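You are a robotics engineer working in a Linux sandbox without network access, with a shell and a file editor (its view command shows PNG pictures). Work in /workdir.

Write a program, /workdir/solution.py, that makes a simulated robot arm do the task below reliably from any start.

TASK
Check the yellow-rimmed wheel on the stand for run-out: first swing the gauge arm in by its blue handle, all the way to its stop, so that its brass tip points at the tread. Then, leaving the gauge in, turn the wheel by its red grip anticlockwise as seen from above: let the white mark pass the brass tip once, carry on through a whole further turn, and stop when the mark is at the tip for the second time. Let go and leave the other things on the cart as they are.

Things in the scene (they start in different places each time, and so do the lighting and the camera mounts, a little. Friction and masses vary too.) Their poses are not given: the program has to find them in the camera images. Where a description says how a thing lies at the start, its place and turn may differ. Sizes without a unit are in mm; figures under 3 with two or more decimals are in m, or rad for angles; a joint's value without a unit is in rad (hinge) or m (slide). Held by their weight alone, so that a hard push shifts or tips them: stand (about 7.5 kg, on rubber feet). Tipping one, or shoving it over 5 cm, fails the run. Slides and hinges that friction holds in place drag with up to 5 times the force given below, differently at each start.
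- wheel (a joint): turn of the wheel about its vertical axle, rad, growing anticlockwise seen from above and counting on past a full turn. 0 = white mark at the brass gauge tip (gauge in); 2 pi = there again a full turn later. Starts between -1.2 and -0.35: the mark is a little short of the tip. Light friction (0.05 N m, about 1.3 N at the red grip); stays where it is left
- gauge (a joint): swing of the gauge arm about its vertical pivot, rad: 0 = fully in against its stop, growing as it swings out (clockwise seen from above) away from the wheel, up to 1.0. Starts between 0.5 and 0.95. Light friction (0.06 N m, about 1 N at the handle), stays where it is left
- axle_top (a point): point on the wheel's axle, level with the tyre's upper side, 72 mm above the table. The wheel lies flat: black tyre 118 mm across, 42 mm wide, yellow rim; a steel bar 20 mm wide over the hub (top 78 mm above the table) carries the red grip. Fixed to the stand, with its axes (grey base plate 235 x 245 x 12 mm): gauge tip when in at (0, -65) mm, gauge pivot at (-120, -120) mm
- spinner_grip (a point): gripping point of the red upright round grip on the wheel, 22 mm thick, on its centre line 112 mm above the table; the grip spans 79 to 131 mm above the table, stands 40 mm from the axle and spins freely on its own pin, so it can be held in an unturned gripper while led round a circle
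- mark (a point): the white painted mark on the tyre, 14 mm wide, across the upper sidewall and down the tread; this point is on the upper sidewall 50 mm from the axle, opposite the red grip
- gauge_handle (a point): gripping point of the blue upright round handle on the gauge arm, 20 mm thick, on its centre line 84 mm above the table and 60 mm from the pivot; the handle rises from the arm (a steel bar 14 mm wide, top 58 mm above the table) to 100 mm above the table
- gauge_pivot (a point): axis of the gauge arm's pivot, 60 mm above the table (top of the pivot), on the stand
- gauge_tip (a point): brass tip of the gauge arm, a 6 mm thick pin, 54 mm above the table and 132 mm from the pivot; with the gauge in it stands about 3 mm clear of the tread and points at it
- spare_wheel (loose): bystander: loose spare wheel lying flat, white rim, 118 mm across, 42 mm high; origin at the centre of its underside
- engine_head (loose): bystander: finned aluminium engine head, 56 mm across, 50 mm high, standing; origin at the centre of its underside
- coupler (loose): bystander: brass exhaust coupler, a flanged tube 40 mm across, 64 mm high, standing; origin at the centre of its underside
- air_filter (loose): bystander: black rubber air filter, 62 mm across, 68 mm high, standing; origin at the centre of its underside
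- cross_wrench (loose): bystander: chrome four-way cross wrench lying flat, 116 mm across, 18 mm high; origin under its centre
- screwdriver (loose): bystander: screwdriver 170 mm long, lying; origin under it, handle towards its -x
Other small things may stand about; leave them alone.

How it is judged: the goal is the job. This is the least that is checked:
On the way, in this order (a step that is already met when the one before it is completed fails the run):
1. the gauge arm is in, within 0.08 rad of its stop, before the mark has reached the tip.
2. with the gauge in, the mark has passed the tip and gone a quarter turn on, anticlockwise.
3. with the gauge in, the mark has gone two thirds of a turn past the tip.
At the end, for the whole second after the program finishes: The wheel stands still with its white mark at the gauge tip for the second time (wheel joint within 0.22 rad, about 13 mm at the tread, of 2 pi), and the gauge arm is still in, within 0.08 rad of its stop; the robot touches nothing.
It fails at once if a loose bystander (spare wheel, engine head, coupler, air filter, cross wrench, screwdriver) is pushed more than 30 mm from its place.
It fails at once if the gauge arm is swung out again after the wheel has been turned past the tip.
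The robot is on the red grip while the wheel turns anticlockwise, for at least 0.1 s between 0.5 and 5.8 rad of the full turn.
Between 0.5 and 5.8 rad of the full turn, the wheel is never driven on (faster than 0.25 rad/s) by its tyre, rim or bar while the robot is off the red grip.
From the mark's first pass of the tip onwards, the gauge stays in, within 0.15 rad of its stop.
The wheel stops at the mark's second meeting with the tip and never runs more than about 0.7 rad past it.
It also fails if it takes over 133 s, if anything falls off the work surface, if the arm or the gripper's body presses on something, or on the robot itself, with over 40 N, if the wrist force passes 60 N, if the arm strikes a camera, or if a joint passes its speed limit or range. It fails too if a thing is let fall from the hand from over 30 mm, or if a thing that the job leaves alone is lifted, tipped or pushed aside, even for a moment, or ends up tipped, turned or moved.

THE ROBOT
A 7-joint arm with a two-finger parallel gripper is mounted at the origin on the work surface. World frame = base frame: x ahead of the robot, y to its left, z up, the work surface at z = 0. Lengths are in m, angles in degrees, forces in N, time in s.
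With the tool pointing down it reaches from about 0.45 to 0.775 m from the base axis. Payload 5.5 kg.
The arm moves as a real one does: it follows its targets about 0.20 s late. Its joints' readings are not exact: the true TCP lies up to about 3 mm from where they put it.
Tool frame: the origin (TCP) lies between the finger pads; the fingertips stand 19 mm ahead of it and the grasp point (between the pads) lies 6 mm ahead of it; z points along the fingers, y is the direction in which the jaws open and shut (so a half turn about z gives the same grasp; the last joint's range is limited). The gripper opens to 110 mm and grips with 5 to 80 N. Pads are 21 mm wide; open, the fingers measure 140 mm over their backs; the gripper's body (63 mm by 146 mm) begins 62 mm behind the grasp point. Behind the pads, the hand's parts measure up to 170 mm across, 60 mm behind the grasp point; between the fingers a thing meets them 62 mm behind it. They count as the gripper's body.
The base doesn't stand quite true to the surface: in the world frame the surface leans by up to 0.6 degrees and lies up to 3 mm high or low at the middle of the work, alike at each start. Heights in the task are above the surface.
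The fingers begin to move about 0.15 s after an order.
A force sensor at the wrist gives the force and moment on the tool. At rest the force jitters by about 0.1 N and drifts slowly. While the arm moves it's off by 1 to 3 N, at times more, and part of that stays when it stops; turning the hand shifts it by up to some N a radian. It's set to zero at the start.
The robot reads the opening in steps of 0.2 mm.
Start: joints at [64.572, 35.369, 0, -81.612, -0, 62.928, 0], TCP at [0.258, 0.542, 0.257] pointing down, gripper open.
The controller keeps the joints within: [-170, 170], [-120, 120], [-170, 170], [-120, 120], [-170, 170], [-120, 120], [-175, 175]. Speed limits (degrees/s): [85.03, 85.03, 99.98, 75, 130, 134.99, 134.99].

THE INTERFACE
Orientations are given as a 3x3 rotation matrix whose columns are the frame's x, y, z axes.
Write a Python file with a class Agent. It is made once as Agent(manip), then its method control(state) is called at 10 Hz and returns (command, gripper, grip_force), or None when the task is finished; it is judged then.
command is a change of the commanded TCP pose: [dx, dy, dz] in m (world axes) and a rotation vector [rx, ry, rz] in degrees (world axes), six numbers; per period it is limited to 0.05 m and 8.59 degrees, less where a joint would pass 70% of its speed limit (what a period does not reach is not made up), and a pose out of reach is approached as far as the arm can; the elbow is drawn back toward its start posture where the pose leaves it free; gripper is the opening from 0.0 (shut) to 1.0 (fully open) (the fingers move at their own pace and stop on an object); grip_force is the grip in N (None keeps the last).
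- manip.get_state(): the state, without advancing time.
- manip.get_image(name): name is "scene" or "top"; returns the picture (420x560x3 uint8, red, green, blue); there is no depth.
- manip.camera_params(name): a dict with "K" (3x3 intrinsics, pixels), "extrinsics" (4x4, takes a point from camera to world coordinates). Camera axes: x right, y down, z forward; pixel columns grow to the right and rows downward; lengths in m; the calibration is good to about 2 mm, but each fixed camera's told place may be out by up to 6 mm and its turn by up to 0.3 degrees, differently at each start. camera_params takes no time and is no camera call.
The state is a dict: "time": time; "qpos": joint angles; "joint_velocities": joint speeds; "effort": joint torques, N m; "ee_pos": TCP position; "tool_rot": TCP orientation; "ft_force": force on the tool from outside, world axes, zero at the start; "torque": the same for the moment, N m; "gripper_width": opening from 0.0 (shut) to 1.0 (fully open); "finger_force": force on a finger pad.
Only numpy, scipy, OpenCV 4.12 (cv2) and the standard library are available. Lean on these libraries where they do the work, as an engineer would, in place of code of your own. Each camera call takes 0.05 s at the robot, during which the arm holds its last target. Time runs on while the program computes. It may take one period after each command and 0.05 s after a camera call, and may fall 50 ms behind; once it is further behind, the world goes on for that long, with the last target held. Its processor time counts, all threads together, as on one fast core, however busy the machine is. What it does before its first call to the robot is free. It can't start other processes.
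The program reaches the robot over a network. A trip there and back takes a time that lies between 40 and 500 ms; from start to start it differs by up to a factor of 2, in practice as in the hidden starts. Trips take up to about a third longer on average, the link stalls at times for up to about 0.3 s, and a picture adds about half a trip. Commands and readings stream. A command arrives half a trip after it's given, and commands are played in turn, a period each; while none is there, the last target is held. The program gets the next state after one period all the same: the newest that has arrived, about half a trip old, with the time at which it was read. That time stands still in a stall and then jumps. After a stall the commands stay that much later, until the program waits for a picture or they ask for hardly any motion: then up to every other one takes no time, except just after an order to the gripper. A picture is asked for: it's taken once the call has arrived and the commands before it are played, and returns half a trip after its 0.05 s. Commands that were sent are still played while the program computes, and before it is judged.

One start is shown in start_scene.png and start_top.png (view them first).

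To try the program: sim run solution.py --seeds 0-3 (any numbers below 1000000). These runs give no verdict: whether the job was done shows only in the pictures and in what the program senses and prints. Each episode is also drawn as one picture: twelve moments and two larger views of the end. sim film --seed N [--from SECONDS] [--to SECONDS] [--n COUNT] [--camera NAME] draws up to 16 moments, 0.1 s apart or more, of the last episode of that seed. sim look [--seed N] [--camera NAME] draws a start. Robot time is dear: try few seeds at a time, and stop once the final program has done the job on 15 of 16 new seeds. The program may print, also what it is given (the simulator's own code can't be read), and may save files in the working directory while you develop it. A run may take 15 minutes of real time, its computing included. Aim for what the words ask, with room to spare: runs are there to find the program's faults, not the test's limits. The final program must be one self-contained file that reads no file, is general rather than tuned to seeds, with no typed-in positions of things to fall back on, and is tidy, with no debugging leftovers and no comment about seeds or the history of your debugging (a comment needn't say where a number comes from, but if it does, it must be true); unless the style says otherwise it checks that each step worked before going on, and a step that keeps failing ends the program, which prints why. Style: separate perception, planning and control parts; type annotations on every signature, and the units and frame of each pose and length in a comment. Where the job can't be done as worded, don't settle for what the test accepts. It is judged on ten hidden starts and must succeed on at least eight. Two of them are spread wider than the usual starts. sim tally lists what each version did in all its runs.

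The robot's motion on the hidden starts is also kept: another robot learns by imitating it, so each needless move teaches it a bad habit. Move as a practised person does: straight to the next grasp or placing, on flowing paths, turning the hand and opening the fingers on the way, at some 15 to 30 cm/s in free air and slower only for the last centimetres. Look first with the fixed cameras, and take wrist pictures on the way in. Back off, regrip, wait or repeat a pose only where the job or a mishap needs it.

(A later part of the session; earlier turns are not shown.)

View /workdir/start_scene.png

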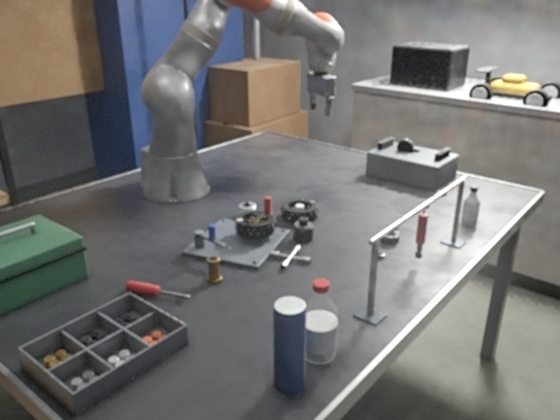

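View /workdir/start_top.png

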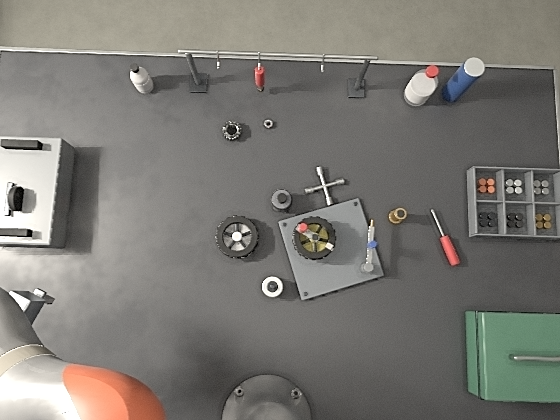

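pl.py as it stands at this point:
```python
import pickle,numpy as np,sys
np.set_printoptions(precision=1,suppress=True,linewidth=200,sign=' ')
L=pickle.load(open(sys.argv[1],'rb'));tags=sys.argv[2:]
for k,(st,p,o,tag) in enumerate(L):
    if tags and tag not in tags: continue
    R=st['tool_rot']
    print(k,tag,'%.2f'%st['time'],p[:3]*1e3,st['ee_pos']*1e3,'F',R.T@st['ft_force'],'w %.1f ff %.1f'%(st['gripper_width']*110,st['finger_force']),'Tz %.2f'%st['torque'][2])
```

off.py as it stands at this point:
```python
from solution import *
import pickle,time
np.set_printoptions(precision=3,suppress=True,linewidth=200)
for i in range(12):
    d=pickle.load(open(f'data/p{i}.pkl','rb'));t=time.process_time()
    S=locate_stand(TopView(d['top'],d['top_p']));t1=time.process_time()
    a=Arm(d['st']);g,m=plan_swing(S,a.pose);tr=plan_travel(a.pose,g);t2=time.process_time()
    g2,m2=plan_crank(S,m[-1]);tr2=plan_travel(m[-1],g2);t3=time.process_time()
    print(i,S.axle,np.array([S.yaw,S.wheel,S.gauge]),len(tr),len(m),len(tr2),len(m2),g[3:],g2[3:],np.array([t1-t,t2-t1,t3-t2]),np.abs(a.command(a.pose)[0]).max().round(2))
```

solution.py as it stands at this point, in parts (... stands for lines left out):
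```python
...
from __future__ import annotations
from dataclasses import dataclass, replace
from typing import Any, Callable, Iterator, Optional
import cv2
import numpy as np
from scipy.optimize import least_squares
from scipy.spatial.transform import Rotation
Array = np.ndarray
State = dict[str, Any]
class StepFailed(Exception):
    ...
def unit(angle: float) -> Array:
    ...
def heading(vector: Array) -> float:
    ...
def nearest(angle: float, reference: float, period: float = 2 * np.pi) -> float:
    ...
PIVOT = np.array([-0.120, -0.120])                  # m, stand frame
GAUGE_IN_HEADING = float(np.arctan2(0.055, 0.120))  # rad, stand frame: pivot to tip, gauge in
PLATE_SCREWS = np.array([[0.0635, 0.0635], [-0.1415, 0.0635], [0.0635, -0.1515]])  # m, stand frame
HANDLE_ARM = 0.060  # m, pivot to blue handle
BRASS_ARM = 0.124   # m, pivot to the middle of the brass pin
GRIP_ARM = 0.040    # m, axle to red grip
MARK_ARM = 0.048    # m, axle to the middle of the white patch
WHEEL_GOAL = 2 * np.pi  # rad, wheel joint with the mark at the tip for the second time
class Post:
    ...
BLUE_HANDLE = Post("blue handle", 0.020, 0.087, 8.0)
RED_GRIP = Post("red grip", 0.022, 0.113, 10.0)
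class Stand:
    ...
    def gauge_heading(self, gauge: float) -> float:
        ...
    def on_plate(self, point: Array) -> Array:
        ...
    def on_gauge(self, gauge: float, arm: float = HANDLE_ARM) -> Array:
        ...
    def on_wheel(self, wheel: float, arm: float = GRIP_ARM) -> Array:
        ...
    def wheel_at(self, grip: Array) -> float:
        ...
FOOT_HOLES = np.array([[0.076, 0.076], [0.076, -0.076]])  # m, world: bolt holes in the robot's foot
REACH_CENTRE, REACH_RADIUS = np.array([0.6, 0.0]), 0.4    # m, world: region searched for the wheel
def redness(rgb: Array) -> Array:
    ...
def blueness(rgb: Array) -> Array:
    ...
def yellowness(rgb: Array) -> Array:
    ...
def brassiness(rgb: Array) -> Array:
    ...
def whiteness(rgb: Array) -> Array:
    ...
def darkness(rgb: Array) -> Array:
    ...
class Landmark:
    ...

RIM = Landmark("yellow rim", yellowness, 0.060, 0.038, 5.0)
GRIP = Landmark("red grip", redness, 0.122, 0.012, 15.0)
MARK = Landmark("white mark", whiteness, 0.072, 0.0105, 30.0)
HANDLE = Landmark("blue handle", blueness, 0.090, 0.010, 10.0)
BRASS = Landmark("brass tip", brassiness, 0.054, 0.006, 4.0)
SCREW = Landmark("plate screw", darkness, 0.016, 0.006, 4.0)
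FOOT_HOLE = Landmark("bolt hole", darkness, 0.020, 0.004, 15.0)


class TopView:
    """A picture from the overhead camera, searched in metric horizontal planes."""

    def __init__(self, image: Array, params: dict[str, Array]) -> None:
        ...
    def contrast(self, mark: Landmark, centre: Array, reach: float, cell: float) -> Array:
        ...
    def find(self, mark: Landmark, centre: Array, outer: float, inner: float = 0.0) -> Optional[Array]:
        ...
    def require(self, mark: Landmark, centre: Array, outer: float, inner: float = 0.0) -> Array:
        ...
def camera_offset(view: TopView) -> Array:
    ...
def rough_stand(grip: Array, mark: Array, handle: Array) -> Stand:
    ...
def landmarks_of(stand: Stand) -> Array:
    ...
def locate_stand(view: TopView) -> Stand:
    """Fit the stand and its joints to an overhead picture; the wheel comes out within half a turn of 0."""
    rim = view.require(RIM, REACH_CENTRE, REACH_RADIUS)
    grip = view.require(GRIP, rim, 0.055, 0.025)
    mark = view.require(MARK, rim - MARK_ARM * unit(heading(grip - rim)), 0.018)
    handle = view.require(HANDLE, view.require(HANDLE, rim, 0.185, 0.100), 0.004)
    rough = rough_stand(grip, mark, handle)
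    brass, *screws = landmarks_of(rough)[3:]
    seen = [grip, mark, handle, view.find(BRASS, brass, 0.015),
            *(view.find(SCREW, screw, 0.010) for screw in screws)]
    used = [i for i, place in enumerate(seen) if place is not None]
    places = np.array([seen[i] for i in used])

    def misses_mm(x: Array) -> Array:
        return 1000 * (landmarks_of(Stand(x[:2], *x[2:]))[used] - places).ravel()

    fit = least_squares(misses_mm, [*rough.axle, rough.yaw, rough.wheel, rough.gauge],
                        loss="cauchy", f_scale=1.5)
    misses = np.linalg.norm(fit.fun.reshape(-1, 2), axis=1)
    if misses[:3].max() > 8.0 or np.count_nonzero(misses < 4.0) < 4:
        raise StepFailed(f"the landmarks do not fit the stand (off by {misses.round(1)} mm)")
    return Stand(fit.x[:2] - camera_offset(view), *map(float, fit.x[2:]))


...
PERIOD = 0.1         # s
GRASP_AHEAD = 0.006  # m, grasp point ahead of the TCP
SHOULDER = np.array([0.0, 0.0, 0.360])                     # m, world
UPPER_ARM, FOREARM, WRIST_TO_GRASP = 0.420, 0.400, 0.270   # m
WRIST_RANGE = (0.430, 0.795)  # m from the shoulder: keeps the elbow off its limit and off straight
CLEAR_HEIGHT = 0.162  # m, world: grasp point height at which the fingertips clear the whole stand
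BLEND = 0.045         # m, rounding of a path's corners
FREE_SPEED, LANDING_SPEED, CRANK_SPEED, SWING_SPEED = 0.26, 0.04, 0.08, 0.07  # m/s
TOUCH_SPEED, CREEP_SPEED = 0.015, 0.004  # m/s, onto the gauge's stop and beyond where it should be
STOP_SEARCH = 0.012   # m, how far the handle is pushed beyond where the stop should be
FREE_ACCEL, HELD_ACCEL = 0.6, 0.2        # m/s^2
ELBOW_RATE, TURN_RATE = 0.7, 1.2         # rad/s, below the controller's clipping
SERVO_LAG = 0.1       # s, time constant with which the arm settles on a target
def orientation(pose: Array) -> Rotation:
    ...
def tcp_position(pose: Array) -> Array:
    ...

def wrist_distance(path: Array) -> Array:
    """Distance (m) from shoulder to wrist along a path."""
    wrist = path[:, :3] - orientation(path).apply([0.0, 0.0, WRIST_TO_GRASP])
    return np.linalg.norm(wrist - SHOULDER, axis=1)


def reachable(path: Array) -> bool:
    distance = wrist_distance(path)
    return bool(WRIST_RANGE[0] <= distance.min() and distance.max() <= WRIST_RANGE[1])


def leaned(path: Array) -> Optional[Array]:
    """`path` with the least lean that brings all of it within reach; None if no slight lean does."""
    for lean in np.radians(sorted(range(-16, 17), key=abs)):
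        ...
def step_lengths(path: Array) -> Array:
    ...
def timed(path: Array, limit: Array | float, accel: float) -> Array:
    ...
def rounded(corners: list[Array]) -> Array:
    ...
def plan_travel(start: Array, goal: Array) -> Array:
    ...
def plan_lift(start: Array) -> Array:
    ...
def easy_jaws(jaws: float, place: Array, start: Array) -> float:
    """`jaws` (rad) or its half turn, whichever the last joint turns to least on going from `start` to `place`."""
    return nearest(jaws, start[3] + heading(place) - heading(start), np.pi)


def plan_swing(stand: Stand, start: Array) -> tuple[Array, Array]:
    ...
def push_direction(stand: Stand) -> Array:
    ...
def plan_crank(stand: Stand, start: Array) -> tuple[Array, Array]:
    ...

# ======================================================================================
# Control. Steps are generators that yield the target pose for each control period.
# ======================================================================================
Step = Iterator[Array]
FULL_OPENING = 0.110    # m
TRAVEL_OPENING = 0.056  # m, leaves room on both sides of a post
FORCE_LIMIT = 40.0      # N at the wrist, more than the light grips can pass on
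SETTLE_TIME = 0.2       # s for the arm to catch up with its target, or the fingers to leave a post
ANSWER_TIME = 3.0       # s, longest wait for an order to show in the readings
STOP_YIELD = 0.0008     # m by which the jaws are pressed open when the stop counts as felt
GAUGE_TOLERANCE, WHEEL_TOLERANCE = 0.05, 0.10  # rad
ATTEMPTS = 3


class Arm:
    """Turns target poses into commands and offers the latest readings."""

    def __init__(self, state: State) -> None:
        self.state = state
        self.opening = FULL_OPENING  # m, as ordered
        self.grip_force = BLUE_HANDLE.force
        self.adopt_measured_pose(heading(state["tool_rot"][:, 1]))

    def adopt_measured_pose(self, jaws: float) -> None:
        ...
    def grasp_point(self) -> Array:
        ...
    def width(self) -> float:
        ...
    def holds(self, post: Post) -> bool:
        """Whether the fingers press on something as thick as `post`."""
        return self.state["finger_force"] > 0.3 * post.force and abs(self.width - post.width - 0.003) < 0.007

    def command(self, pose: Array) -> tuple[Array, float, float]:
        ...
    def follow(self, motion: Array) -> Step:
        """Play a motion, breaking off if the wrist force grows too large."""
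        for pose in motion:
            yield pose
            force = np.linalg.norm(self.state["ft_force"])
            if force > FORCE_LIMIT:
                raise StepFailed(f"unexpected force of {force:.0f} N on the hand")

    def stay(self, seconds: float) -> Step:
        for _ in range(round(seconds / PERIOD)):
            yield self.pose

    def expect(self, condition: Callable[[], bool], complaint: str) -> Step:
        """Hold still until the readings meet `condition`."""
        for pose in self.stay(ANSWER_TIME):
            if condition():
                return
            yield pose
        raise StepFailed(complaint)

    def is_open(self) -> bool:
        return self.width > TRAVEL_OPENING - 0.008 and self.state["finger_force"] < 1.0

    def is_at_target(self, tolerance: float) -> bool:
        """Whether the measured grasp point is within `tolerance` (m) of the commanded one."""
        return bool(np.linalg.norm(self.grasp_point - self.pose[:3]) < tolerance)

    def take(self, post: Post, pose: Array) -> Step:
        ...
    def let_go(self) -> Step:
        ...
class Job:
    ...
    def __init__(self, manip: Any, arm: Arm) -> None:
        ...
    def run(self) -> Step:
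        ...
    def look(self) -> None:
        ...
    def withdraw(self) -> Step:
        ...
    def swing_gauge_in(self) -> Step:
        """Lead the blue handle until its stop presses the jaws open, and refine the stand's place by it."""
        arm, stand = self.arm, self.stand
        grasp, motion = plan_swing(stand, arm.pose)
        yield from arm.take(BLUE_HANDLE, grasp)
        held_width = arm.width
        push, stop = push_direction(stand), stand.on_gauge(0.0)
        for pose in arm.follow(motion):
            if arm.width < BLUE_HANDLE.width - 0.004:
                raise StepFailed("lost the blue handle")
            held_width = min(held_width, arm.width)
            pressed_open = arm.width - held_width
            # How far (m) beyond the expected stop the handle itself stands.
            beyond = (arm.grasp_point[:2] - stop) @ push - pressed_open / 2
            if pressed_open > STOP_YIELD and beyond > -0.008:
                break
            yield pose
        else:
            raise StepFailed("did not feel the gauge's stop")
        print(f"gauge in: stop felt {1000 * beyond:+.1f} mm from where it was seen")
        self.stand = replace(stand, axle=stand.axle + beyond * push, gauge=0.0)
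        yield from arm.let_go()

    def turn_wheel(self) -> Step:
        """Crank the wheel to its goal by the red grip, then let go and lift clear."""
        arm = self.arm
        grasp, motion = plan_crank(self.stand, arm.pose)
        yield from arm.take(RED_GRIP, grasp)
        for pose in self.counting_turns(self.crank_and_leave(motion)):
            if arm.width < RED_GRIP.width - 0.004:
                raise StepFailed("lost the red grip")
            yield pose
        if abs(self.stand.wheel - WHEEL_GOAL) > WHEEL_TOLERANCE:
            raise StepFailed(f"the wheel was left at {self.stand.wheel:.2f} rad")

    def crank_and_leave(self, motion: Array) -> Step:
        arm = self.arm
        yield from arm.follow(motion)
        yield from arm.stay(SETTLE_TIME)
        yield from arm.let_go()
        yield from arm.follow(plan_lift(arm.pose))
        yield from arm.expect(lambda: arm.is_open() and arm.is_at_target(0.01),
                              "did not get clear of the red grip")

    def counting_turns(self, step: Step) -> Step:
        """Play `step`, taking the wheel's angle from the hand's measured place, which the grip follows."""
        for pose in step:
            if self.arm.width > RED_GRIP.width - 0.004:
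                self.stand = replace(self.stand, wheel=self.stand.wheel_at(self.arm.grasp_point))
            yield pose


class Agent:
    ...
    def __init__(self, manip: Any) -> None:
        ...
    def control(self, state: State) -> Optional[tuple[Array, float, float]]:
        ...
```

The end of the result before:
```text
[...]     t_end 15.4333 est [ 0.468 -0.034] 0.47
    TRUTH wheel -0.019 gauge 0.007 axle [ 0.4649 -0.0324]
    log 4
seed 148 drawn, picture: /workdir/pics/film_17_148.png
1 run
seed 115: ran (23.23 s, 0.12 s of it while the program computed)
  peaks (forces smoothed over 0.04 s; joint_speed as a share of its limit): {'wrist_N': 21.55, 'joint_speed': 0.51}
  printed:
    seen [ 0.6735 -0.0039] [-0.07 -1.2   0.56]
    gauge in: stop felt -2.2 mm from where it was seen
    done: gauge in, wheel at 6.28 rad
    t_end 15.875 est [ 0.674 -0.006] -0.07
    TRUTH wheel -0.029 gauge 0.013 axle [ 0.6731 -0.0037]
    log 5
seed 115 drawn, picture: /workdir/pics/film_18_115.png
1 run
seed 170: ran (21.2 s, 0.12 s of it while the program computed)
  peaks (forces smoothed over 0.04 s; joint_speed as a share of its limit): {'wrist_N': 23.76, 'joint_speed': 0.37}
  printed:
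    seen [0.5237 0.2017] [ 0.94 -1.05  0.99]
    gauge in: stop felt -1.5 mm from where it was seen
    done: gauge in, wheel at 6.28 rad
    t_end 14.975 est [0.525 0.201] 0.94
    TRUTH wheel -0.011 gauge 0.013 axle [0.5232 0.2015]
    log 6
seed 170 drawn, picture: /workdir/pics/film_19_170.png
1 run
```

```bash
cd /workdir; cat > foot.py <<'E'
import solution as S,numpy as np,pickle
from dataclasses import replace
np.set_printoptions(precision=1,suppress=True,linewidth=200)
for z in(.02,.01,0.005):
    E=[]
    for i in range(12):
        d=pickle.load(open(f'data/p{i}.pkl','rb'));v=S.TopView(d['top'],d['top_p']);m=replace(S.FOOT_HOLE,height=z)
        E.append(np.r_[1e3*(np.array([v.find(m,h,.018) for h in S.FOOT_HOLES])-S.FOOT_HOLES).ravel(),[v.contrast(m,h,.018,.00025).max() for h in S.FOOT_HOLES]])
    E=np.array(E);print(z,E.mean(0),E.std(0),E.min(0))
E
python3 foot.py; python3 pl.py data/log4.pkl | sed -n '36,145p'
```

```text
0.02 [ 2.4  0.6  2.3  0.8 56.9 48.1] [4.1 3.8 4.1 3.8 6.8 8.4] [-5.3 -4.5 -5.3 -4.3 46.9 29.3]
0.01 [ 0.5  1.3  0.4  0.5 56.9 48. ] [4.1 3.8 4.1 3.8 6.8 8.4] [-7.3 -3.8 -7.3 -4.8 46.8 29.2]
0.005 [-0.4  1.7 -0.6  0.2 56.9 47.9] [4.1 3.7 4.2 3.8 6.8 8.4] [-8.2 -3.3 -8.2 -5.  46.8 29.2]
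35 o 3.93 [ 473.3 -197.3  102.6] [ 458.1 -118.7  177.2] F [ 0.5 -1.  -1. ] w 55.9 ff 0.0 Tz -0.01
36 o 4.03 [ 473.3 -197.3   95.2] [ 463.3 -143.2  173.3] F [-0.5 -1.5 -0.8] w 55.9 ff 0.0 Tz -0.00
37 o 4.13 [ 473.3 -197.3   89.7] [ 467.9 -165.5  165.5] F [-0.2 -0.3 -1.3] w 55.9 ff 0.0 Tz -0.01
38 o 4.21 [ 473.3 -197.3   87. ] [ 470.3 -178.4  156.2] F [-1.5 -0.9 -0.6] w 55.9 ff 0.0 Tz -0.00
39 o 4.32 [ 473.3 -197.3   87. ] [ 472.2 -189.7  140.6] F [ 0.6 -1.1 -0.1] w 55.9 ff 0.0 Tz -0.01
40 o 4.42 [ 473.3 -197.3   87. ] [ 472.9 -194.3  127. ] F [-0.2 -0.4  0.8] w 55.9 ff 0.0 Tz -0.01
41 c 4.53 [ 473.3 -197.3   87. ] [ 473.2 -196.3  114.9] F [-0.1 -0.6  0.2] w 55.9 ff 0.0 Tz -0.01
42 c 4.60 [ 473.3 -197.3   87. ] [ 473.3 -196.9  108.2] F [ 0.3 -0.4  1. ] w 55.9 ff 0.0 Tz -0.00
43 c 4.70 [ 473.3 -197.3   87. ] [ 473.3 -197.2  101.2] F [ 0.4 -0.2 -0. ] w 55.9 ff 0.0 Tz -0.00
44 c 4.78 [ 473.3 -197.3   87. ] [ 473.2 -197.3   97.5] F [-0.1  0.2  0.4] w 55.9 ff 0.0 Tz -0.00
45 c 4.89 [ 473.3 -197.3   87. ] [ 473.2 -197.3   94.6] F [ 0.3  0.   0.2] w 55.9 ff 0.0 Tz -0.01
46 c 5.02 [ 473.3 -197.3   87. ] [ 473.3 -197.3   93.5] F [ 0.1 -0.  -0. ] w 55.9 ff 0.0 Tz -0.00
47 c 5.08 [ 473.3 -197.3   87. ] [ 473.3 -197.3   93.3] F [ 0.5  0.1 -0. ] w 49.3 ff 0.0 Tz -0.00
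48 c 5.23 [ 473.3 -196.4   87. ] [ 473.3 -197.4   93.1] F [ 0.1 -0.5 -1.4] w 19.8 ff 8.0 Tz 0.04
49 c 5.33 [ 473.4 -193.5   87. ] [ 473.3 -197.4   93.1] F [ 0.4 -0.7 -1.9] w 19.8 ff 8.0 Tz 0.05
50 c 5.42 [ 473.2 -188.7   87. ] [ 473.3 -197.4   93.1] F [ 0.4 -0.7 -2.3] w 19.8 ff 8.0 Tz 0.04
51 c 5.52 [ 472.3 -182.2   87. ] [ 473.3 -197.4   93.1] F [ 0.4 -0.4 -2.3] w 19.8 ff 8.0 Tz 0.04
52 c 5.62 [ 470.6 -175.5   87. ] [ 473.3 -197.4   93. ] F [ 0.3 -0.6 -2.2] w 19.8 ff 8.0 Tz 0.05
53 c 5.73 [ 468.1 -169.1   87. ] [ 473.3 -197.3   93.1] F [ 0.9 -4.8 -1.6] w 19.8 ff 8.0 Tz -0.03
54 c 5.81 [ 465. -163.   87.] [ 473.3 -196.8   93.1] F [ 0.7 -4.5 -1.2] w 19.8 ff 8.0 Tz -0.06
55 c 5.93 [ 461.1 -157.3   87. ] [ 473.3 -193.9   93. ] F [ 1.6 -4.5 -1.3] w 19.8 ff 8.0 Tz -0.04
56 c 6.02 [ 457.5 -153.1   87. ] [ 473.  -190.6   93. ] F [ 3.7 -6.  -2.8] w 19.8 ff 8.0 Tz -0.03
57 c 6.13 [ 454.9 -150.4   87. ] [ 472.  -184.4   92.9] F [ 4.8 -5.7 -2.8] w 19.8 ff 8.0 Tz 0.02
58 c 6.22 [ 453.  -148.7   87. ] [ 470.6 -178.9   92.9] F [ 7.4 -6.  -3.5] w 19.8 ff 8.0 Tz 0.02
59 c 6.33 [ 451.8 -147.6   87. ] [ 468.1 -172.2   92.8] F [11.  -5.9 -4.7] w 19.8 ff 8.0 Tz -0.01
60 c 6.42 [ 450.6 -146.6   87. ] [ 465.3 -166.7   92.8] F [15.1 -6.3 -4.9] w 19.8 ff 8.0 Tz -0.04
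61 c 6.52 [ 449.5 -145.7   87. ] [ 462.  -161.7   92.8] F [16.7 -5.6 -3.6] w 19.8 ff 8.0 Tz -0.07
62 c 6.62 [ 448.4 -144.9   87. ] [ 458.5 -156.7   92.8] F [17.1 -4.1 -0.2] w 19.8 ff 8.0 Tz -0.05
63 c 6.73 [ 447.7 -144.4   87. ] [ 455.5 -153.1   92.8] F [17.3 -4.6  0.5] w 19.8 ff 8.0 Tz -0.05
64 c 6.83 [ 447.3 -144.1   87. ] [ 453.5 -150.8   92.8] F [16.7 -4.7  1.5] w 19.8 ff 8.0 Tz -0.05
65 c 6.93 [ 447.  -143.8   87. ] [ 452.2 -149.5   92.9] F [ 16.7 -16.6   5.7] w 19.8 ff 8.0 Tz -0.18
66 o 7.03 [ 447.  -143.8   87. ] [ 451.3 -148.6   93. ] F [ 17.5 -16.2   5.9] w 22.2 ff 8.0 Tz -0.21
67 o 7.12 [ 447.  -143.8   87. ] [ 450.3 -147.7   93.1] F [ 18.2 -16.2   5.6] w 25.1 ff 8.0 Tz -0.24
68 o 7.22 [ 447.  -143.8   89.7] [ 449.3 -146.9   93.1] F [ 17.7 -16.1   5.8] w 27.7 ff 8.0 Tz -0.26
69 o 7.33 [ 447.  -143.8   97.9] [ 448.4 -146.2   93.1] F [ 18.1 -16.3   5.6] w 30.0 ff 8.0 Tz -0.28
70 o 7.42 [ 447.  -143.8  111.5] [ 447.8 -145.8   93.1] F [ 18.3 -16.2   5.7] w 31.3 ff 8.0 Tz -0.30
71 o 7.51 [ 447.3 -142.7  130.4] [ 447.5 -145.5   93.1] F [ 18.4 -16.1   5.6] w 32.2 ff 8.0 Tz -0.31
72 o 7.63 [ 449.9 -132.3  151.3] [ 447.1 -144.    93. ] F [ 0.2  0.  -0.3] w 50.8 ff 0.0 Tz -0.01
73 o 7.71 [ 455.2 -110.7  161.2] [ 447.  -143.8   93.4] F [ 0.2 -0.1  0.4] w 55.1 ff 0.0 Tz -0.00
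74 o 7.83 [461.2 -86.7 162. ] [ 447.  -143.8   96.6] F [-0.2 -0.6  1.3] w 55.9 ff 0.0 Tz -0.00
75 o 7.93 [467.1 -62.7 162. ] [ 447.  -143.8  103.6] F [ 0.6 -0.2  1. ] w 55.9 ff 0.0 Tz -0.00
76 o 8.03 [473.1 -38.7 162. ] [ 447.1 -143.6  115.4] F [ 0.6  0.5  1.2] w 55.9 ff 0.0 Tz -0.00
77 o 8.12 [478.2 -18.1 157.8] [ 447.8 -141.6  128.6] F [ 1.5  0.2  0.6] w 55.9 ff 0.0 Tz -0.00
78 o 8.23 [481.3  -5.5 147.9] [ 450.7 -131.6  147.9] F [ 2.9 -0.3 -1.8] w 55.9 ff 0.0 Tz -0.01
79 o 8.23 [ 482.7    0.1  137. ] [ 450.7 -131.6  147.9] F [ 2.9 -0.3 -1.8] w 55.9 ff 0.0 Tz -0.01
80 o 8.23 [ 483.2    2.1  127.9] [ 450.7 -131.6  147.9] F [ 2.9 -0.3 -1.8] w 55.9 ff 0.0 Tz -0.01
81 o 8.53 [ 483.3    2.7  120.9] [465.4 -73.5 166.4] F [ 0.8 -1.2 -0.7] w 55.9 ff 0.0 Tz -0.01
82 o 8.61 [ 483.3    2.8  115.6] [469.4 -56.9 167.3] F [-2.4  0.2 -0.2] w 55.9 ff 0.0 Tz -0.00
83 o 8.68 [ 483.3    2.8  113. ] [471.3 -48.  167.6] F [-1.2  0.6 -0.3] w 55.9 ff 0.0 Tz -0.01
84 o 8.82 [ 483.3    2.8  113. ] [474.4 -35.2 166.5] F [-0.   0.1 -1.1] w 55.9 ff 0.0 Tz -0.00
85 o 8.92 [ 483.3    2.8  113. ] [477.7 -22.  162. ] F [-0.5 -0.2 -0.8] w 55.9 ff 0.0 Tz -0.01
86 c 9.03 [ 483.3    2.8  113. ] [480.6 -10.2 153.6] F [-0.7  0.1 -1.5] w 55.9 ff 0.0 Tz -0.00
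87 c 9.13 [ 483.3    2.8  113. ] [482.2  -3.  143.7] F [-1.   0.2  0.3] w 55.9 ff 0.0 Tz -0.00
88 c 9.18 [ 483.3    2.8  113. ] [482.5  -1.4 140.1] F [-0.9  0.2  0.4] w 55.9 ff 0.0 Tz 0.00
89 c 9.33 [ 483.3    2.8  113. ] [ 483.2    1.8  128.5] F [-0.  -0.  -0.1] w 55.9 ff 0.0 Tz -0.00
90 c 9.43 [ 483.3    2.8  113. ] [ 483.3    2.4  123.9] F [ 0.1  0.   0.9] w 55.9 ff 0.0 Tz -0.01
91 c 9.53 [ 483.3    2.8  113. ] [ 483.3    2.7  120.9] F [ 0.3  0.3  0.4] w 55.9 ff 0.0 Tz -0.01
92 c 9.63 [ 483.3    2.8  113. ] [ 483.4    2.8  119.7] F [ 0.4 -0.2 -0.1] w 55.9 ff 0.0 Tz -0.00
93 c 9.72 [ 483.3    2.8  113. ] [ 483.4    2.8  119.3] F [ 0.2 -0.1 -0.2] w 54.4 ff 0.0 Tz -0.01
94 c 9.83 [ 482.4    3.3  113. ] [ 483.5    2.8  119.2] F [ 3.6  0.7 -8.7] w 21.8 ff 10.0 Tz -0.01
95 c 9.93 [ 479.7    4.4  113. ] [ 483.5    2.8  119.2] F [ 1.9 -0.2 -6.9] w 21.8 ff 10.0 Tz -0.00
96 c 10.02 [ 474.9    5.9  113. ] [ 483.5    2.8  119.2] F [ 2.1  0.1 -7.4] w 21.8 ff 10.0 Tz -0.00
97 c 10.12 [ 467.9    6.7  113. ] [ 483.5    2.8  119.2] F [ 2.1 -0.1 -7.7] w 21.8 ff 10.0 Tz -0.00
98 c 10.20 [ 459.9    5.9  113. ] [ 483.5    2.8  119.2] F [ 2.1  0.1 -8. ] w 21.8 ff 10.0 Tz -0.00
99 c 10.32 [ 452.1    3.6  113. ] [ 483.5    2.8  119.2] F [ 2.3 -0.  -7.9] w 21.8 ff 10.0 Tz -0.01
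100 c 10.43 [445.   -0.2 113. ] [ 483.5    2.8  119.2] F [ 2.  -0.5 -7.7] w 21.8 ff 10.0 Tz -0.01
101 c 10.50 [438.8  -5.4 113. ] [ 483.4    2.8  119.2] F [ 2.  -3.2 -6.6] w 21.5 ff 10.0 Tz 0.00
102 c 10.60 [433.7 -11.7 113. ] [ 482.6    3.2  119.2] F [ 2.1 -6.6 -4.4] w 21.5 ff 10.0 Tz 0.02
103 c 10.68 [429.9 -18.9 113. ] [ 480.9    3.8  119.2] F [ 2.6 -7.5 -4.1] w 21.5 ff 10.0 Tz 0.03
104 c 10.79 [427.7 -26.7 113. ] [ 476.5    4.9  119.2] F [ 2.5 -7.9 -4.9] w 21.5 ff 10.0 Tz 0.03
105 c 10.92 [427.  -34.7 113. ] [ 469.1    5.7  119.2] F [ 1.7 -7.5 -5. ] w 21.5 ff 10.0 Tz 0.03
106 c 11.00 [427.9 -42.8 113. ] [ 463.3    5.2  119.3] F [-0.  -7.7 -4.7] w 21.5 ff 10.0 Tz 0.03
107 c 11.08 [430.4 -50.5 113. ] [ 457.2    3.9  119.3] F [-1.  -6.6 -6.3] w 21.5 ff 10.0 Tz 0.03
108 c 11.23 [434.4 -57.5 113. ] [446.8  -1.  119.3] F [-3.8 -5.1 -7.9] w 21.5 ff 10.0 Tz 0.02
109 c 11.28 [439.7 -63.7 113. ] [443.6  -3.3 119.3] F [-4.7 -4.  -9.3] w 21.5 ff 10.0 Tz 0.01
110 c 11.43 [446.1 -68.6 113. ] [435.7 -11.9 119.3] F [ -5.   -0.6 -12.2] w 21.8 ff 10.0 Tz -0.00
111 c 11.51 [453.4 -72.2 113. ] [432.7 -17.  119.3] F [ -5.3   0.1 -13.5] w 21.8 ff 10.0 Tz -0.01
112 c 11.62 [461.2 -74.3 113. ] [429.8 -25.  119.3] F [ -4.2   2.8 -16.2] w 21.8 ff 10.0 Tz -0.01
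113 c 11.72 [469.3 -74.8 113. ] [428.8 -32.8 119.3] F [ -2.7   4.1 -18.3] w 21.8 ff 10.0 Tz -0.02
114 c 11.82 [477.3 -73.7 113. ] [429.2 -40.6 119.3] F [ -1.5   5.4 -19.9] w 21.8 ff 10.0 Tz -0.03
115 c 11.91 [485.  -71.1 113. ] [430.9 -47.6 119.3] F [  0.6   6.4 -20.4] w 21.8 ff 10.0 Tz -0.02
116 c 12.03 [491.9 -66.9 113. ] [434.9 -55.8 119.3] F [  2.9   6.5 -21.5] w 21.8 ff 10.0 Tz -0.03
117 c 12.12 [497.9 -61.5 113. ] [439.8 -61.9 119.3] F [  5.    5.9 -21.7] w 21.8 ff 10.0 Tz -0.03
118 c 12.22 [502.8 -55.  113. ] [445.3 -66.7 119.2] F [  6.9   5.1 -21. ] w 21.8 ff 10.0 Tz -0.03
119 c 12.31 [506.2 -47.7 113. ] [451.5 -70.3 119.2] F [  8.8   3.1 -20.2] w 21.8 ff 10.0 Tz -0.02
120 c 12.43 [508.1 -39.8 113. ] [461.  -73.4 119.2] F [ 10.6   0.4 -17.6] w 21.8 ff 10.0 Tz -0.01
121 c 12.50 [508.5 -31.7 113. ] [466.2 -74.  119.2] F [ 10.7  -1.3 -15.2] w 21.8 ff 10.0 Tz -0.00
122 c 12.63 [507.2 -23.7 113. ] [476.8 -73.3 119.2] F [ 11.   -4.  -10.9] w 21.5 ff 10.0 Tz 0.02
123 c 12.72 [504.4 -16.1 113. ] [483.2 -71.4 119.2] F [10.1 -5.8 -9.2] w 21.5 ff 10.0 Tz 0.02
124 c 12.79 [500.1  -9.2 113. ] [488.5 -68.8 119.2] F [10.  -7.6 -7.3] w 21.5 ff 10.0 Tz 0.03
125 c 12.85 [494.6  -3.3 113. ] [492.4 -66.2 119.2] F [ 9.3 -9.6 -5.1] w 21.5 ff 10.0 Tz 0.03
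126 c 12.85 [ 488.     1.4  113. ] [492.4 -66.2 119.2] F [ 9.3 -9.6 -5.1] w 21.5 ff 10.0 Tz 0.03
127 c 13.12 [ 480.5    4.6  113. ] [505.4 -49.5 119.3] F [  1.8 -12.3   0.1] w 21.8 ff 10.0 Tz 0.04
128 c 13.22 [ 472.6    6.4  113. ] [507.7 -41.8 119.3] F [ -0.2 -11.9   0.5] w 21.8 ff 10.0 Tz 0.04
129 c 13.30 [ 464.6    6.4  113. ] [508.4 -35.1 119.2] F [ -1.2 -11.    0.9] w 21.8 ff 10.0 Tz 0.04
130 c 13.42 [ 457.7    5.   113. ] [507.4 -25.8 119.2] F [ -3.2 -10.    1.7] w 21.5 ff 10.0 Tz 0.04
131 c 13.53 [ 453.1    3.2  113. ] [504.4 -16.9 119.2] F [-3.6 -8.3  0.8] w 21.5 ff 10.0 Tz 0.03
132 c 13.62 [ 450.5    2.   113. ] [501.  -11.2 119.2] F [-4.3 -6.8  0.2] w 21.5 ff 10.0 Tz 0.03
133 c 13.71 [ 449.5    1.5  113. ] [496.2  -5.7 119.2] F [-2.6 -5.7 -1.3] w 21.5 ff 10.0 Tz 0.02
134 c 13.78 [ 449.5    1.5  113. ] [492.2  -2.3 119.2] F [-2.6 -4.7 -1.5] w 21.5 ff 10.0 Tz 0.02
135 c 13.93 [ 449.5    1.5  113. ] [ 481.2    3.5  119.2] F [-1.4 -5.9 -3.7] w 21.5 ff 10.0 Tz 0.01
136 o 14.00 [ 449.5    1.5  113. ] [ 476.1    4.8  119.2] F [-2.3 -5.4 -4.6] w 21.5 ff 10.0 Tz 0.02
137 o 14.13 [ 449.5    1.5  113. ] [ 466.2    5.4  119.3] F [-1.7 -4.1 -6.2] w 21.5 ff 10.0 Tz 0.01
138 o 14.22 [ 449.5    1.5  115.7] [ 460.9    4.7  119.3] F [-1.9 -5.1 -6.5] w 21.5 ff 10.0 Tz 0.02
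139 o 14.31 [ 449.5    1.5  123.9] [ 456.5    3.6  119.3] F [-1.6 -5.7 -6.1] w 21.5 ff 10.0 Tz 0.02
140 o 14.41 [ 449.5    1.5  137.5] [ 453.3    2.5  119.3] F [-1.3 -6.9 -6.4] w 21.5 ff 10.0 Tz 0.02
141 o 14.51 [ 449.5    1.5  151.1] [ 451.7    1.8  119.3] F [-0.6 -8.3 -6.6] w 21.5 ff 10.0 Tz 0.03
142 o 14.63 [ 449.5    1.5  159.3] [ 450.8    1.5  119.3] F [-0.9 -9.  -6.9] w 21.5 ff 10.0 Tz 0.03
143 o 14.73 [ 449.5    1.5  162. ] [ 450.2    1.5  119.2] F [ 0.1  0.1  0.5] w 26.4 ff 0.0 Tz -0.00
144 o 14.81 [ 449.5    1.5  162. ] [ 449.6    1.6  119. ] F [ 0.5  0.2  0.4] w 47.3 ff 0.0 Tz -0.01
```

```bash
cd /workdir; sed -i 's/darkness, 0.020, 0.004, 15.0/darkness, 0.010, 0.004, 15.0/' solution.py
(cat solution.py devtail.py; echo 'WRIST_RANGE=(0.47,0.795)
_pc=plan_crank
def plan_crank(*a):
    g,m=_pc(*a);print("crank jaws, lean",np.degrees(g[3:]));return g,m') > dev.py; sim run dev.py --seeds 148
(cat solution.py devtail.py; cat <<'E'
_J=Job
class Job(_J):
    n=0
    def look(s):
        _J.look(s);s.n+=1
        if s.n==1: s.stand=replace(s.stand,axle=s.stand.axle+.024*unit(s.stand.gauge_heading(s.stand.gauge)))
    def crank_and_leave(s,m):
        if s.n==2:
            m=m.copy();m[12:,:2]+=np.outer(np.minimum(np.arange(len(m)-12)*.004,.03),unit(m[0,3]+np.pi/2))
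        yield from _J.crank_and_leave(s,m)
E
) > dev.py; sim run dev.py --seeds 5
```

```text
seed 148: ran (22.15 s, 0.12 s of it while the program computed)
  peaks (forces smoothed over 0.04 s; joint_speed as a share of its limit): {'wrist_N': 24.86, 'joint_speed': 0.48}
  printed:
    seen [ 0.4673 -0.0323] [ 0.47 -0.87  0.96]
    gauge in: stop felt -1.6 mm from where it was seen
    crank jaws, lean [141.81540609  15.        ]
    done: gauge in, wheel at 6.28 rad
    t_end 15.4333 est [ 0.469 -0.033] 0.47
    TRUTH wheel -0.029 gauge 0.006 axle [ 0.4669 -0.0326]
    log 7
seed 148 drawn, picture: /workdir/pics/film_20_148.png
1 run
seed 5: ran (47.41 s, 0.25 s of it while the program computed)
  peaks (forces smoothed over 0.04 s; joint_speed as a share of its limit): {'wrist_N': 17.54, 'joint_speed': 0.43}
  printed:
    seen [ 0.5615 -0.0082] [-0.1  -1.15  0.71]
    attempt 1 failed: missed the blue handle
    seen [ 0.5616 -0.0081] [-0.1  -1.14  0.71]
    gauge in: stop felt +0.4 mm from where it was seen
    attempt 2 failed: lost the red grip
    seen [ 0.5607 -0.0081] [-0.1   1.29  0.01]
    done: gauge in, wheel at 6.28 rad
    t_end 40.325 est [ 0.561 -0.008] -0.1
    TRUTH wheel -0.005 gauge 0.008 axle [ 0.5608 -0.0081]
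    log 8
seed 5 drawn, picture: /workdir/pics/film_21_5.png
1 run
```

```bash
cd /workdir; python3 - <<'E'
s=open('solution.py').read()
def r(a,b):
    global s
    assert s.count(a)==1,a
    s=s.replace(a,b)
r('''        for pose in self.counting_turns(self.crank_and_leave(motion)):
            if arm.width < RED_GRIP.width - 0.004:
                raise StepFailed("lost the red grip")
            yield pose
''','''        for pose in self.crank_and_leave(motion):
            if arm.has_lost(RED_GRIP):
                raise StepFailed("lost the red grip")
            self.stand = replace(self.stand, wheel=self.stand.wheel_at(arm.grasp_point))
            yield pose
''')
i=s.index("\n    def counting_turns");j=s.index("\n\nclass Agent")
s=s[:i]+s[j:]
r('''    def crank_and_leave(self, motion: Array) -> Step:
''','''    def crank_and_leave(self, motion: Array) -> Step:
        """Play the cranking `motion`, release the grip and rise until the fingers are seen clear."""
''')
r("if arm.width < BLUE_HANDLE.width - 0.004:","if arm.has_lost(BLUE_HANDLE):")
r('''        """Whether the fingers press on something as thick as `post`."""
        return self.state["finger_force"] > 0.3 * post.force and abs(self.width - post.width - 0.003) < 0.007
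''','''        """Whether the fingers press on something about as thick as `post` (at most 0.01 m more)."""
        pressing = self.state["finger_force"] > 0.3 * post.force
        return pressing and not self.has_lost(post) and self.width < post.width + 0.010

    def has_lost(self, post: Post) -> bool:
        """Whether the fingers have shut further (by 0.004 m) than `post` would let them."""
        return self.width < post.width - 0.004
''')
r('''    def stay(self, seconds: float) -> Step:
''','''    def stay(self, seconds: float) -> Step:
        """Keep the present target."""
''')
r('''    def is_open(self) -> bool:
''','''    def is_open(self) -> bool:
        """Whether the fingers stand free, no more than 0.008 m short of their travel opening."""
''')
r('''def reachable(path: Array) -> bool:
''','''def reachable(path: Array) -> bool:
    """Whether the wrist stays within its range all along a path."""
''')
r('''    """Fit the stand and its joints to an overhead picture; the wheel comes out within half a turn of 0."""
''','''    """Fit the stand and its joints to an overhead picture, the wheel within half a turn of 0."""
    # Each landmark is sought near the ones before it; the search radii are in m.
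''')
r('''    """`jaws` (rad) or its half turn, whichever the last joint turns to least on going from `start` to `place`."""''',
'''    """`jaws` (rad) or its half turn: the nearer for the last joint, from `start` to `place` (m, world)."""''')
r('''FORCE_LIMIT = 40.0      # N at the wrist, more than the light grips can pass on''','''FORCE_LIMIT = 40.0      # N at the wrist''')
r('''STOP_YIELD = 0.0008     # m by which the jaws are pressed open when the stop counts as felt
''','''STOP_YIELD = 0.0008     # m by which the jaws are pressed open when the stop counts as felt
STOP_EARLIEST = -0.008  # m beyond the expected stop; resistance before that is not the stop
''')
r("beyond > -0.008","beyond > STOP_EARLIEST")
r('''        """Lead the blue handle until its stop presses the jaws open, and refine the stand's place by it."""''','''        """Lead the blue handle until its stop presses the jaws open; that also refines the stand's place."""''')
r("        self.grip_force = BLUE_HANDLE.force\n","        self.grip_force = BLUE_HANDLE.force  # N, as ordered\n")
open('solution.py','w').write(s)
E
awk 'length>110' solution.py; python3 off.py | head -2; sed -n '/^# Control/,$p' solution.py; sim run solution.py --seeds 1000-1003
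```

```text
0 [ 0.655 -0.041] [-0.468 -0.51   0.923] 37 37 16 38 [0.609 0.   ] [1.532 0.   ] [0.066 0.004 0.003] 0.08
1 [0.651 0.001] [-0.264 -0.693  0.845] 37 37 16 39 [0.891 0.   ] [1.737 0.   ] [0.059 0.003 0.003] 0.08
# Control. Steps are generators that yield the target pose for each control period.
# ======================================================================================
Step = Iterator[Array]
FULL_OPENING = 0.110    # m
TRAVEL_OPENING = 0.056  # m, leaves room on both sides of a post
FORCE_LIMIT = 40.0      # N at the wrist
SETTLE_TIME = 0.2       # s for the arm to catch up with its target, or the fingers to leave a post
ANSWER_TIME = 3.0       # s, longest wait for an order to show in the readings
STOP_YIELD = 0.0008     # m by which the jaws are pressed open when the stop counts as felt
STOP_EARLIEST = -0.008  # m beyond the expected stop; resistance before that is not the stop
GAUGE_TOLERANCE, WHEEL_TOLERANCE = 0.05, 0.10  # rad
ATTEMPTS = 3


class Arm:
    """Turns target poses into commands and offers the latest readings."""

    def __init__(self, state: State) -> None:
        self.state = state
        self.opening = FULL_OPENING  # m, as ordered
        self.grip_force = BLUE_HANDLE.force  # N, as ordered
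        self.adopt_measured_pose(heading(state["tool_rot"][:, 1]))

    def adopt_measured_pose(self, jaws: float) -> None:
        """Take the measured pose as the commanded one; for an upright hand at rest in free air."""
        self.tcp = np.array(self.state["ee_pos"])                     # m, world, as commanded
        self.rotation = Rotation.from_matrix(self.state["tool_rot"])  # world, as commanded
        self.pose = np.r_[self.grasp_point, jaws, 0.0]

    @property
    def grasp_point(self) -> Array:
        """Measured grasp point (m, world)."""
        return self.state["ee_pos"] + GRASP_AHEAD * self.state["tool_rot"][:, 2]

    @property
    def width(self) -> float:
        """Measured opening (m)."""
        return self.state["gripper_width"] * FULL_OPENING

    def holds(self, post: Post) -> bool:
        """Whether the fingers press on something about as thick as `post` (at most 0.01 m more)."""
        pressing = self.state["finger_force"] > 0.3 * post.force
        return pressing and not self.has_lost(post) and self.width < post.width + 0.010

    def has_lost(self, post: Post) -> bool:
        """Whether the fingers have shut further (by 0.004 m) than `post` would let them."""
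        return self.width < post.width - 0.004

    def command(self, pose: Array) -> tuple[Array, float, float]:
        """The interface's command that changes the target to `pose`."""
        tcp, rotation = tcp_position(pose), orientation(pose)
        change = np.r_[tcp - self.tcp, (rotation * self.rotation.inv()).as_rotvec(degrees=True)]
        self.pose, self.tcp, self.rotation = pose, tcp, rotation
        return change, self.opening / FULL_OPENING, self.grip_force

    def follow(self, motion: Array) -> Step:
        """Play a motion, breaking off if the wrist force grows too large."""
        for pose in motion:
            yield pose
            force = np.linalg.norm(self.state["ft_force"])
            if force > FORCE_LIMIT:
                raise StepFailed(f"unexpected force of {force:.0f} N on the hand")

    def stay(self, seconds: float) -> Step:
        """Keep the present target."""
        for _ in range(round(seconds / PERIOD)):
            yield self.pose

    def expect(self, condition: Callable[[], bool], complaint: str) -> Step:
        """Hold still until the readings meet `condition`."""
        for pose in self.stay(ANSWER_TIME):
            if condition():
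                return
            yield pose
        raise StepFailed(complaint)

    def is_open(self) -> bool:
        """Whether the fingers stand free, no more than 0.008 m short of their travel opening."""
        return self.width > TRAVEL_OPENING - 0.008 and self.state["finger_force"] < 1.0

    def is_at_target(self, tolerance: float) -> bool:
        """Whether the measured grasp point is within `tolerance` (m) of the commanded one."""
        return bool(np.linalg.norm(self.grasp_point - self.pose[:3]) < tolerance)

    def take(self, post: Post, pose: Array) -> Step:
        """Travel to `pose`, setting the fingers on the way, and close them on `post`."""
        self.opening = TRAVEL_OPENING
        yield from self.follow(plan_travel(self.pose, pose))
        yield from self.stay(SETTLE_TIME)
        yield from self.expect(self.is_open, "the fingers did not open")
        self.opening, self.grip_force = 0.0, post.force
        yield from self.expect(lambda: self.holds(post) and self.is_at_target(0.004),
                               f"missed the {post.name}")

    def let_go(self) -> Step:
        """Open the fingers and give them the time to leave the post."""
        self.opening = TRAVEL_OPENING
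        yield from self.stay(SETTLE_TIME)


class Job:
    """The run-out check, step by step."""

    def __init__(self, manip: Any, arm: Arm) -> None:
        self.manip, self.arm = manip, arm
        self.lookout = arm.pose  # the start pose, which leaves the overhead camera a clear view
        self.stand: Optional[Stand] = None

    def run(self) -> Step:
        """Do the job; after a mishap withdraw, look again and carry on from what is seen."""
        for attempt in range(ATTEMPTS):
            try:
                if attempt:
                    yield from self.withdraw()
                self.look()
                if self.stand.gauge > GAUGE_TOLERANCE:
                    yield from self.swing_gauge_in()
                if abs(self.stand.wheel - WHEEL_GOAL) > WHEEL_TOLERANCE:
                    yield from self.turn_wheel()
                print(f"done: gauge in, wheel at {self.stand.wheel:.2f} rad")
                return
            except StepFailed as failure:
                print(f"attempt {attempt + 1} failed: {failure}")
        print(f"giving up after {ATTEMPTS} attempts")
        yield from self.arm.let_go()
        if self.arm.pose[2] < CLEAR_HEIGHT - 0.005:
            yield from plan_lift(self.arm.pose)

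    def look(self) -> None:
        """Locate the stand, keeping count of the turns the wheel has already made."""
        seen = locate_stand(TopView(self.manip.get_image("top"), self.manip.camera_params("top")))
        self.stand = replace(seen, wheel=nearest(seen.wheel, self.stand.wheel if self.stand else 0.0))

    def withdraw(self) -> Step:
        """Let go and return to where the camera sees the stand."""
        arm = self.arm
        yield from arm.let_go()
        if np.linalg.norm(arm.pose[:2] - self.lookout[:2]) > 0.01:
            yield from plan_travel(arm.pose, self.lookout)
            yield from arm.stay(ANSWER_TIME / 2)
            arm.adopt_measured_pose(arm.pose[3])

    def swing_gauge_in(self) -> Step:
        """Lead the blue handle until its stop presses the jaws open; that also refines the stand's place."""
        arm, stand = self.arm, self.stand
        grasp, motion = plan_swing(stand, arm.pose)
        yield from arm.take(BLUE_HANDLE, grasp)
        held_width = arm.width
        push, stop = push_direction(stand), stand.on_gauge(0.0)
        for pose in arm.follow(motion):
            if arm.has_lost(BLUE_HANDLE):
                raise StepFailed("lost the blue handle")
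            held_width = min(held_width, arm.width)
            pressed_open = arm.width - held_width
            # How far (m) beyond the expected stop the handle itself stands.
            beyond = (arm.grasp_point[:2] - stop) @ push - pressed_open / 2
            if pressed_open > STOP_YIELD and beyond > STOP_EARLIEST:
                break
            yield pose
        else:
            raise StepFailed("did not feel the gauge's stop")
        print(f"gauge in: stop felt {1000 * beyond:+.1f} mm from where it was seen")
        self.stand = replace(stand, axle=stand.axle + beyond * push, gauge=0.0)
        yield from arm.let_go()

    def turn_wheel(self) -> Step:
        """Crank the wheel to its goal by the red grip, then let go and lift clear."""
        arm = self.arm
        grasp, motion = plan_crank(self.stand, arm.pose)
        yield from arm.take(RED_GRIP, grasp)
        for pose in self.crank_and_leave(motion):
            if arm.has_lost(RED_GRIP):
                raise StepFailed("lost the red grip")
            self.stand = replace(self.stand, wheel=self.stand.wheel_at(arm.grasp_point))
            yield pose
        if abs(self.stand.wheel - WHEEL_GOAL) > WHEEL_TOLERANCE:
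            raise StepFailed(f"the wheel was left at {self.stand.wheel:.2f} rad")

    def crank_and_leave(self, motion: Array) -> Step:
        """Play the cranking `motion`, release the grip and rise until the fingers are seen clear."""
        arm = self.arm
        yield from arm.follow(motion)
        yield from arm.stay(SETTLE_TIME)
        yield from arm.let_go()
        yield from arm.follow(plan_lift(arm.pose))
        yield from arm.expect(lambda: arm.is_open() and arm.is_at_target(0.01),
                              "did not get clear of the red grip")


class Agent:
    """The interface to the robot: one target of the job per control period."""

    def __init__(self, manip: Any) -> None:
        self.arm = Arm(manip.get_state())
        self.targets = Job(manip, self.arm).run()

    def control(self, state: State) -> Optional[tuple[Array, float, float]]:
        self.arm.state = state
        pose = next(self.targets, None)
        return None if pose is None else self.arm.command(pose)
seed 1000: ran (16.18 s, 0.07 s of it while the program computed)
  peaks (forces smoothed over 0.04 s; joint_speed as a share of its limit): {'wrist_N': 21.28, 'joint_speed': 0.52}
  printed:
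    gauge in: stop felt -1.1 mm from where it was seen
    done: gauge in, wheel at 6.28 rad
seed 1001: ran (18.69 s, 0.07 s of it while the program computed)
  peaks (forces smoothed over 0.04 s; joint_speed as a share of its limit): {'wrist_N': 21.94, 'joint_speed': 0.38}
  printed:
    gauge in: stop felt -0.9 mm from where it was seen
    done: gauge in, wheel at 6.28 rad
seed 1002: ran (17.72 s, 0.07 s of it while the program computed)
  peaks (forces smoothed over 0.04 s; joint_speed as a share of its limit): {'wrist_N': 23.21, 'joint_speed': 0.49}
  printed:
    gauge in: stop felt -1.9 mm from where it was seen
    done: gauge in, wheel at 6.28 rad
seed 1003: ran (16.67 s, 0.07 s of it while the program computed)
  peaks (forces smoothed over 0.04 s; joint_speed as a share of its limit): {'wrist_N': 24.22, 'joint_speed': 0.38}
  printed:
    gauge in: stop felt -1.6 mm from where it was seen
    done: gauge in, wheel at 6.28 rad
seed 1000 drawn, picture: /workdir/pics/film_25_1000.png
seed 1001 drawn, picture: /workdir/pics/film_25_1001.png
seed 1002 drawn, picture: /workdir/pics/film_25_1002.png
seed 1003 drawn, picture: /workdir/pics/film_25_1003.png
4 run
```

View /workdir/pics/film_25_1001.png

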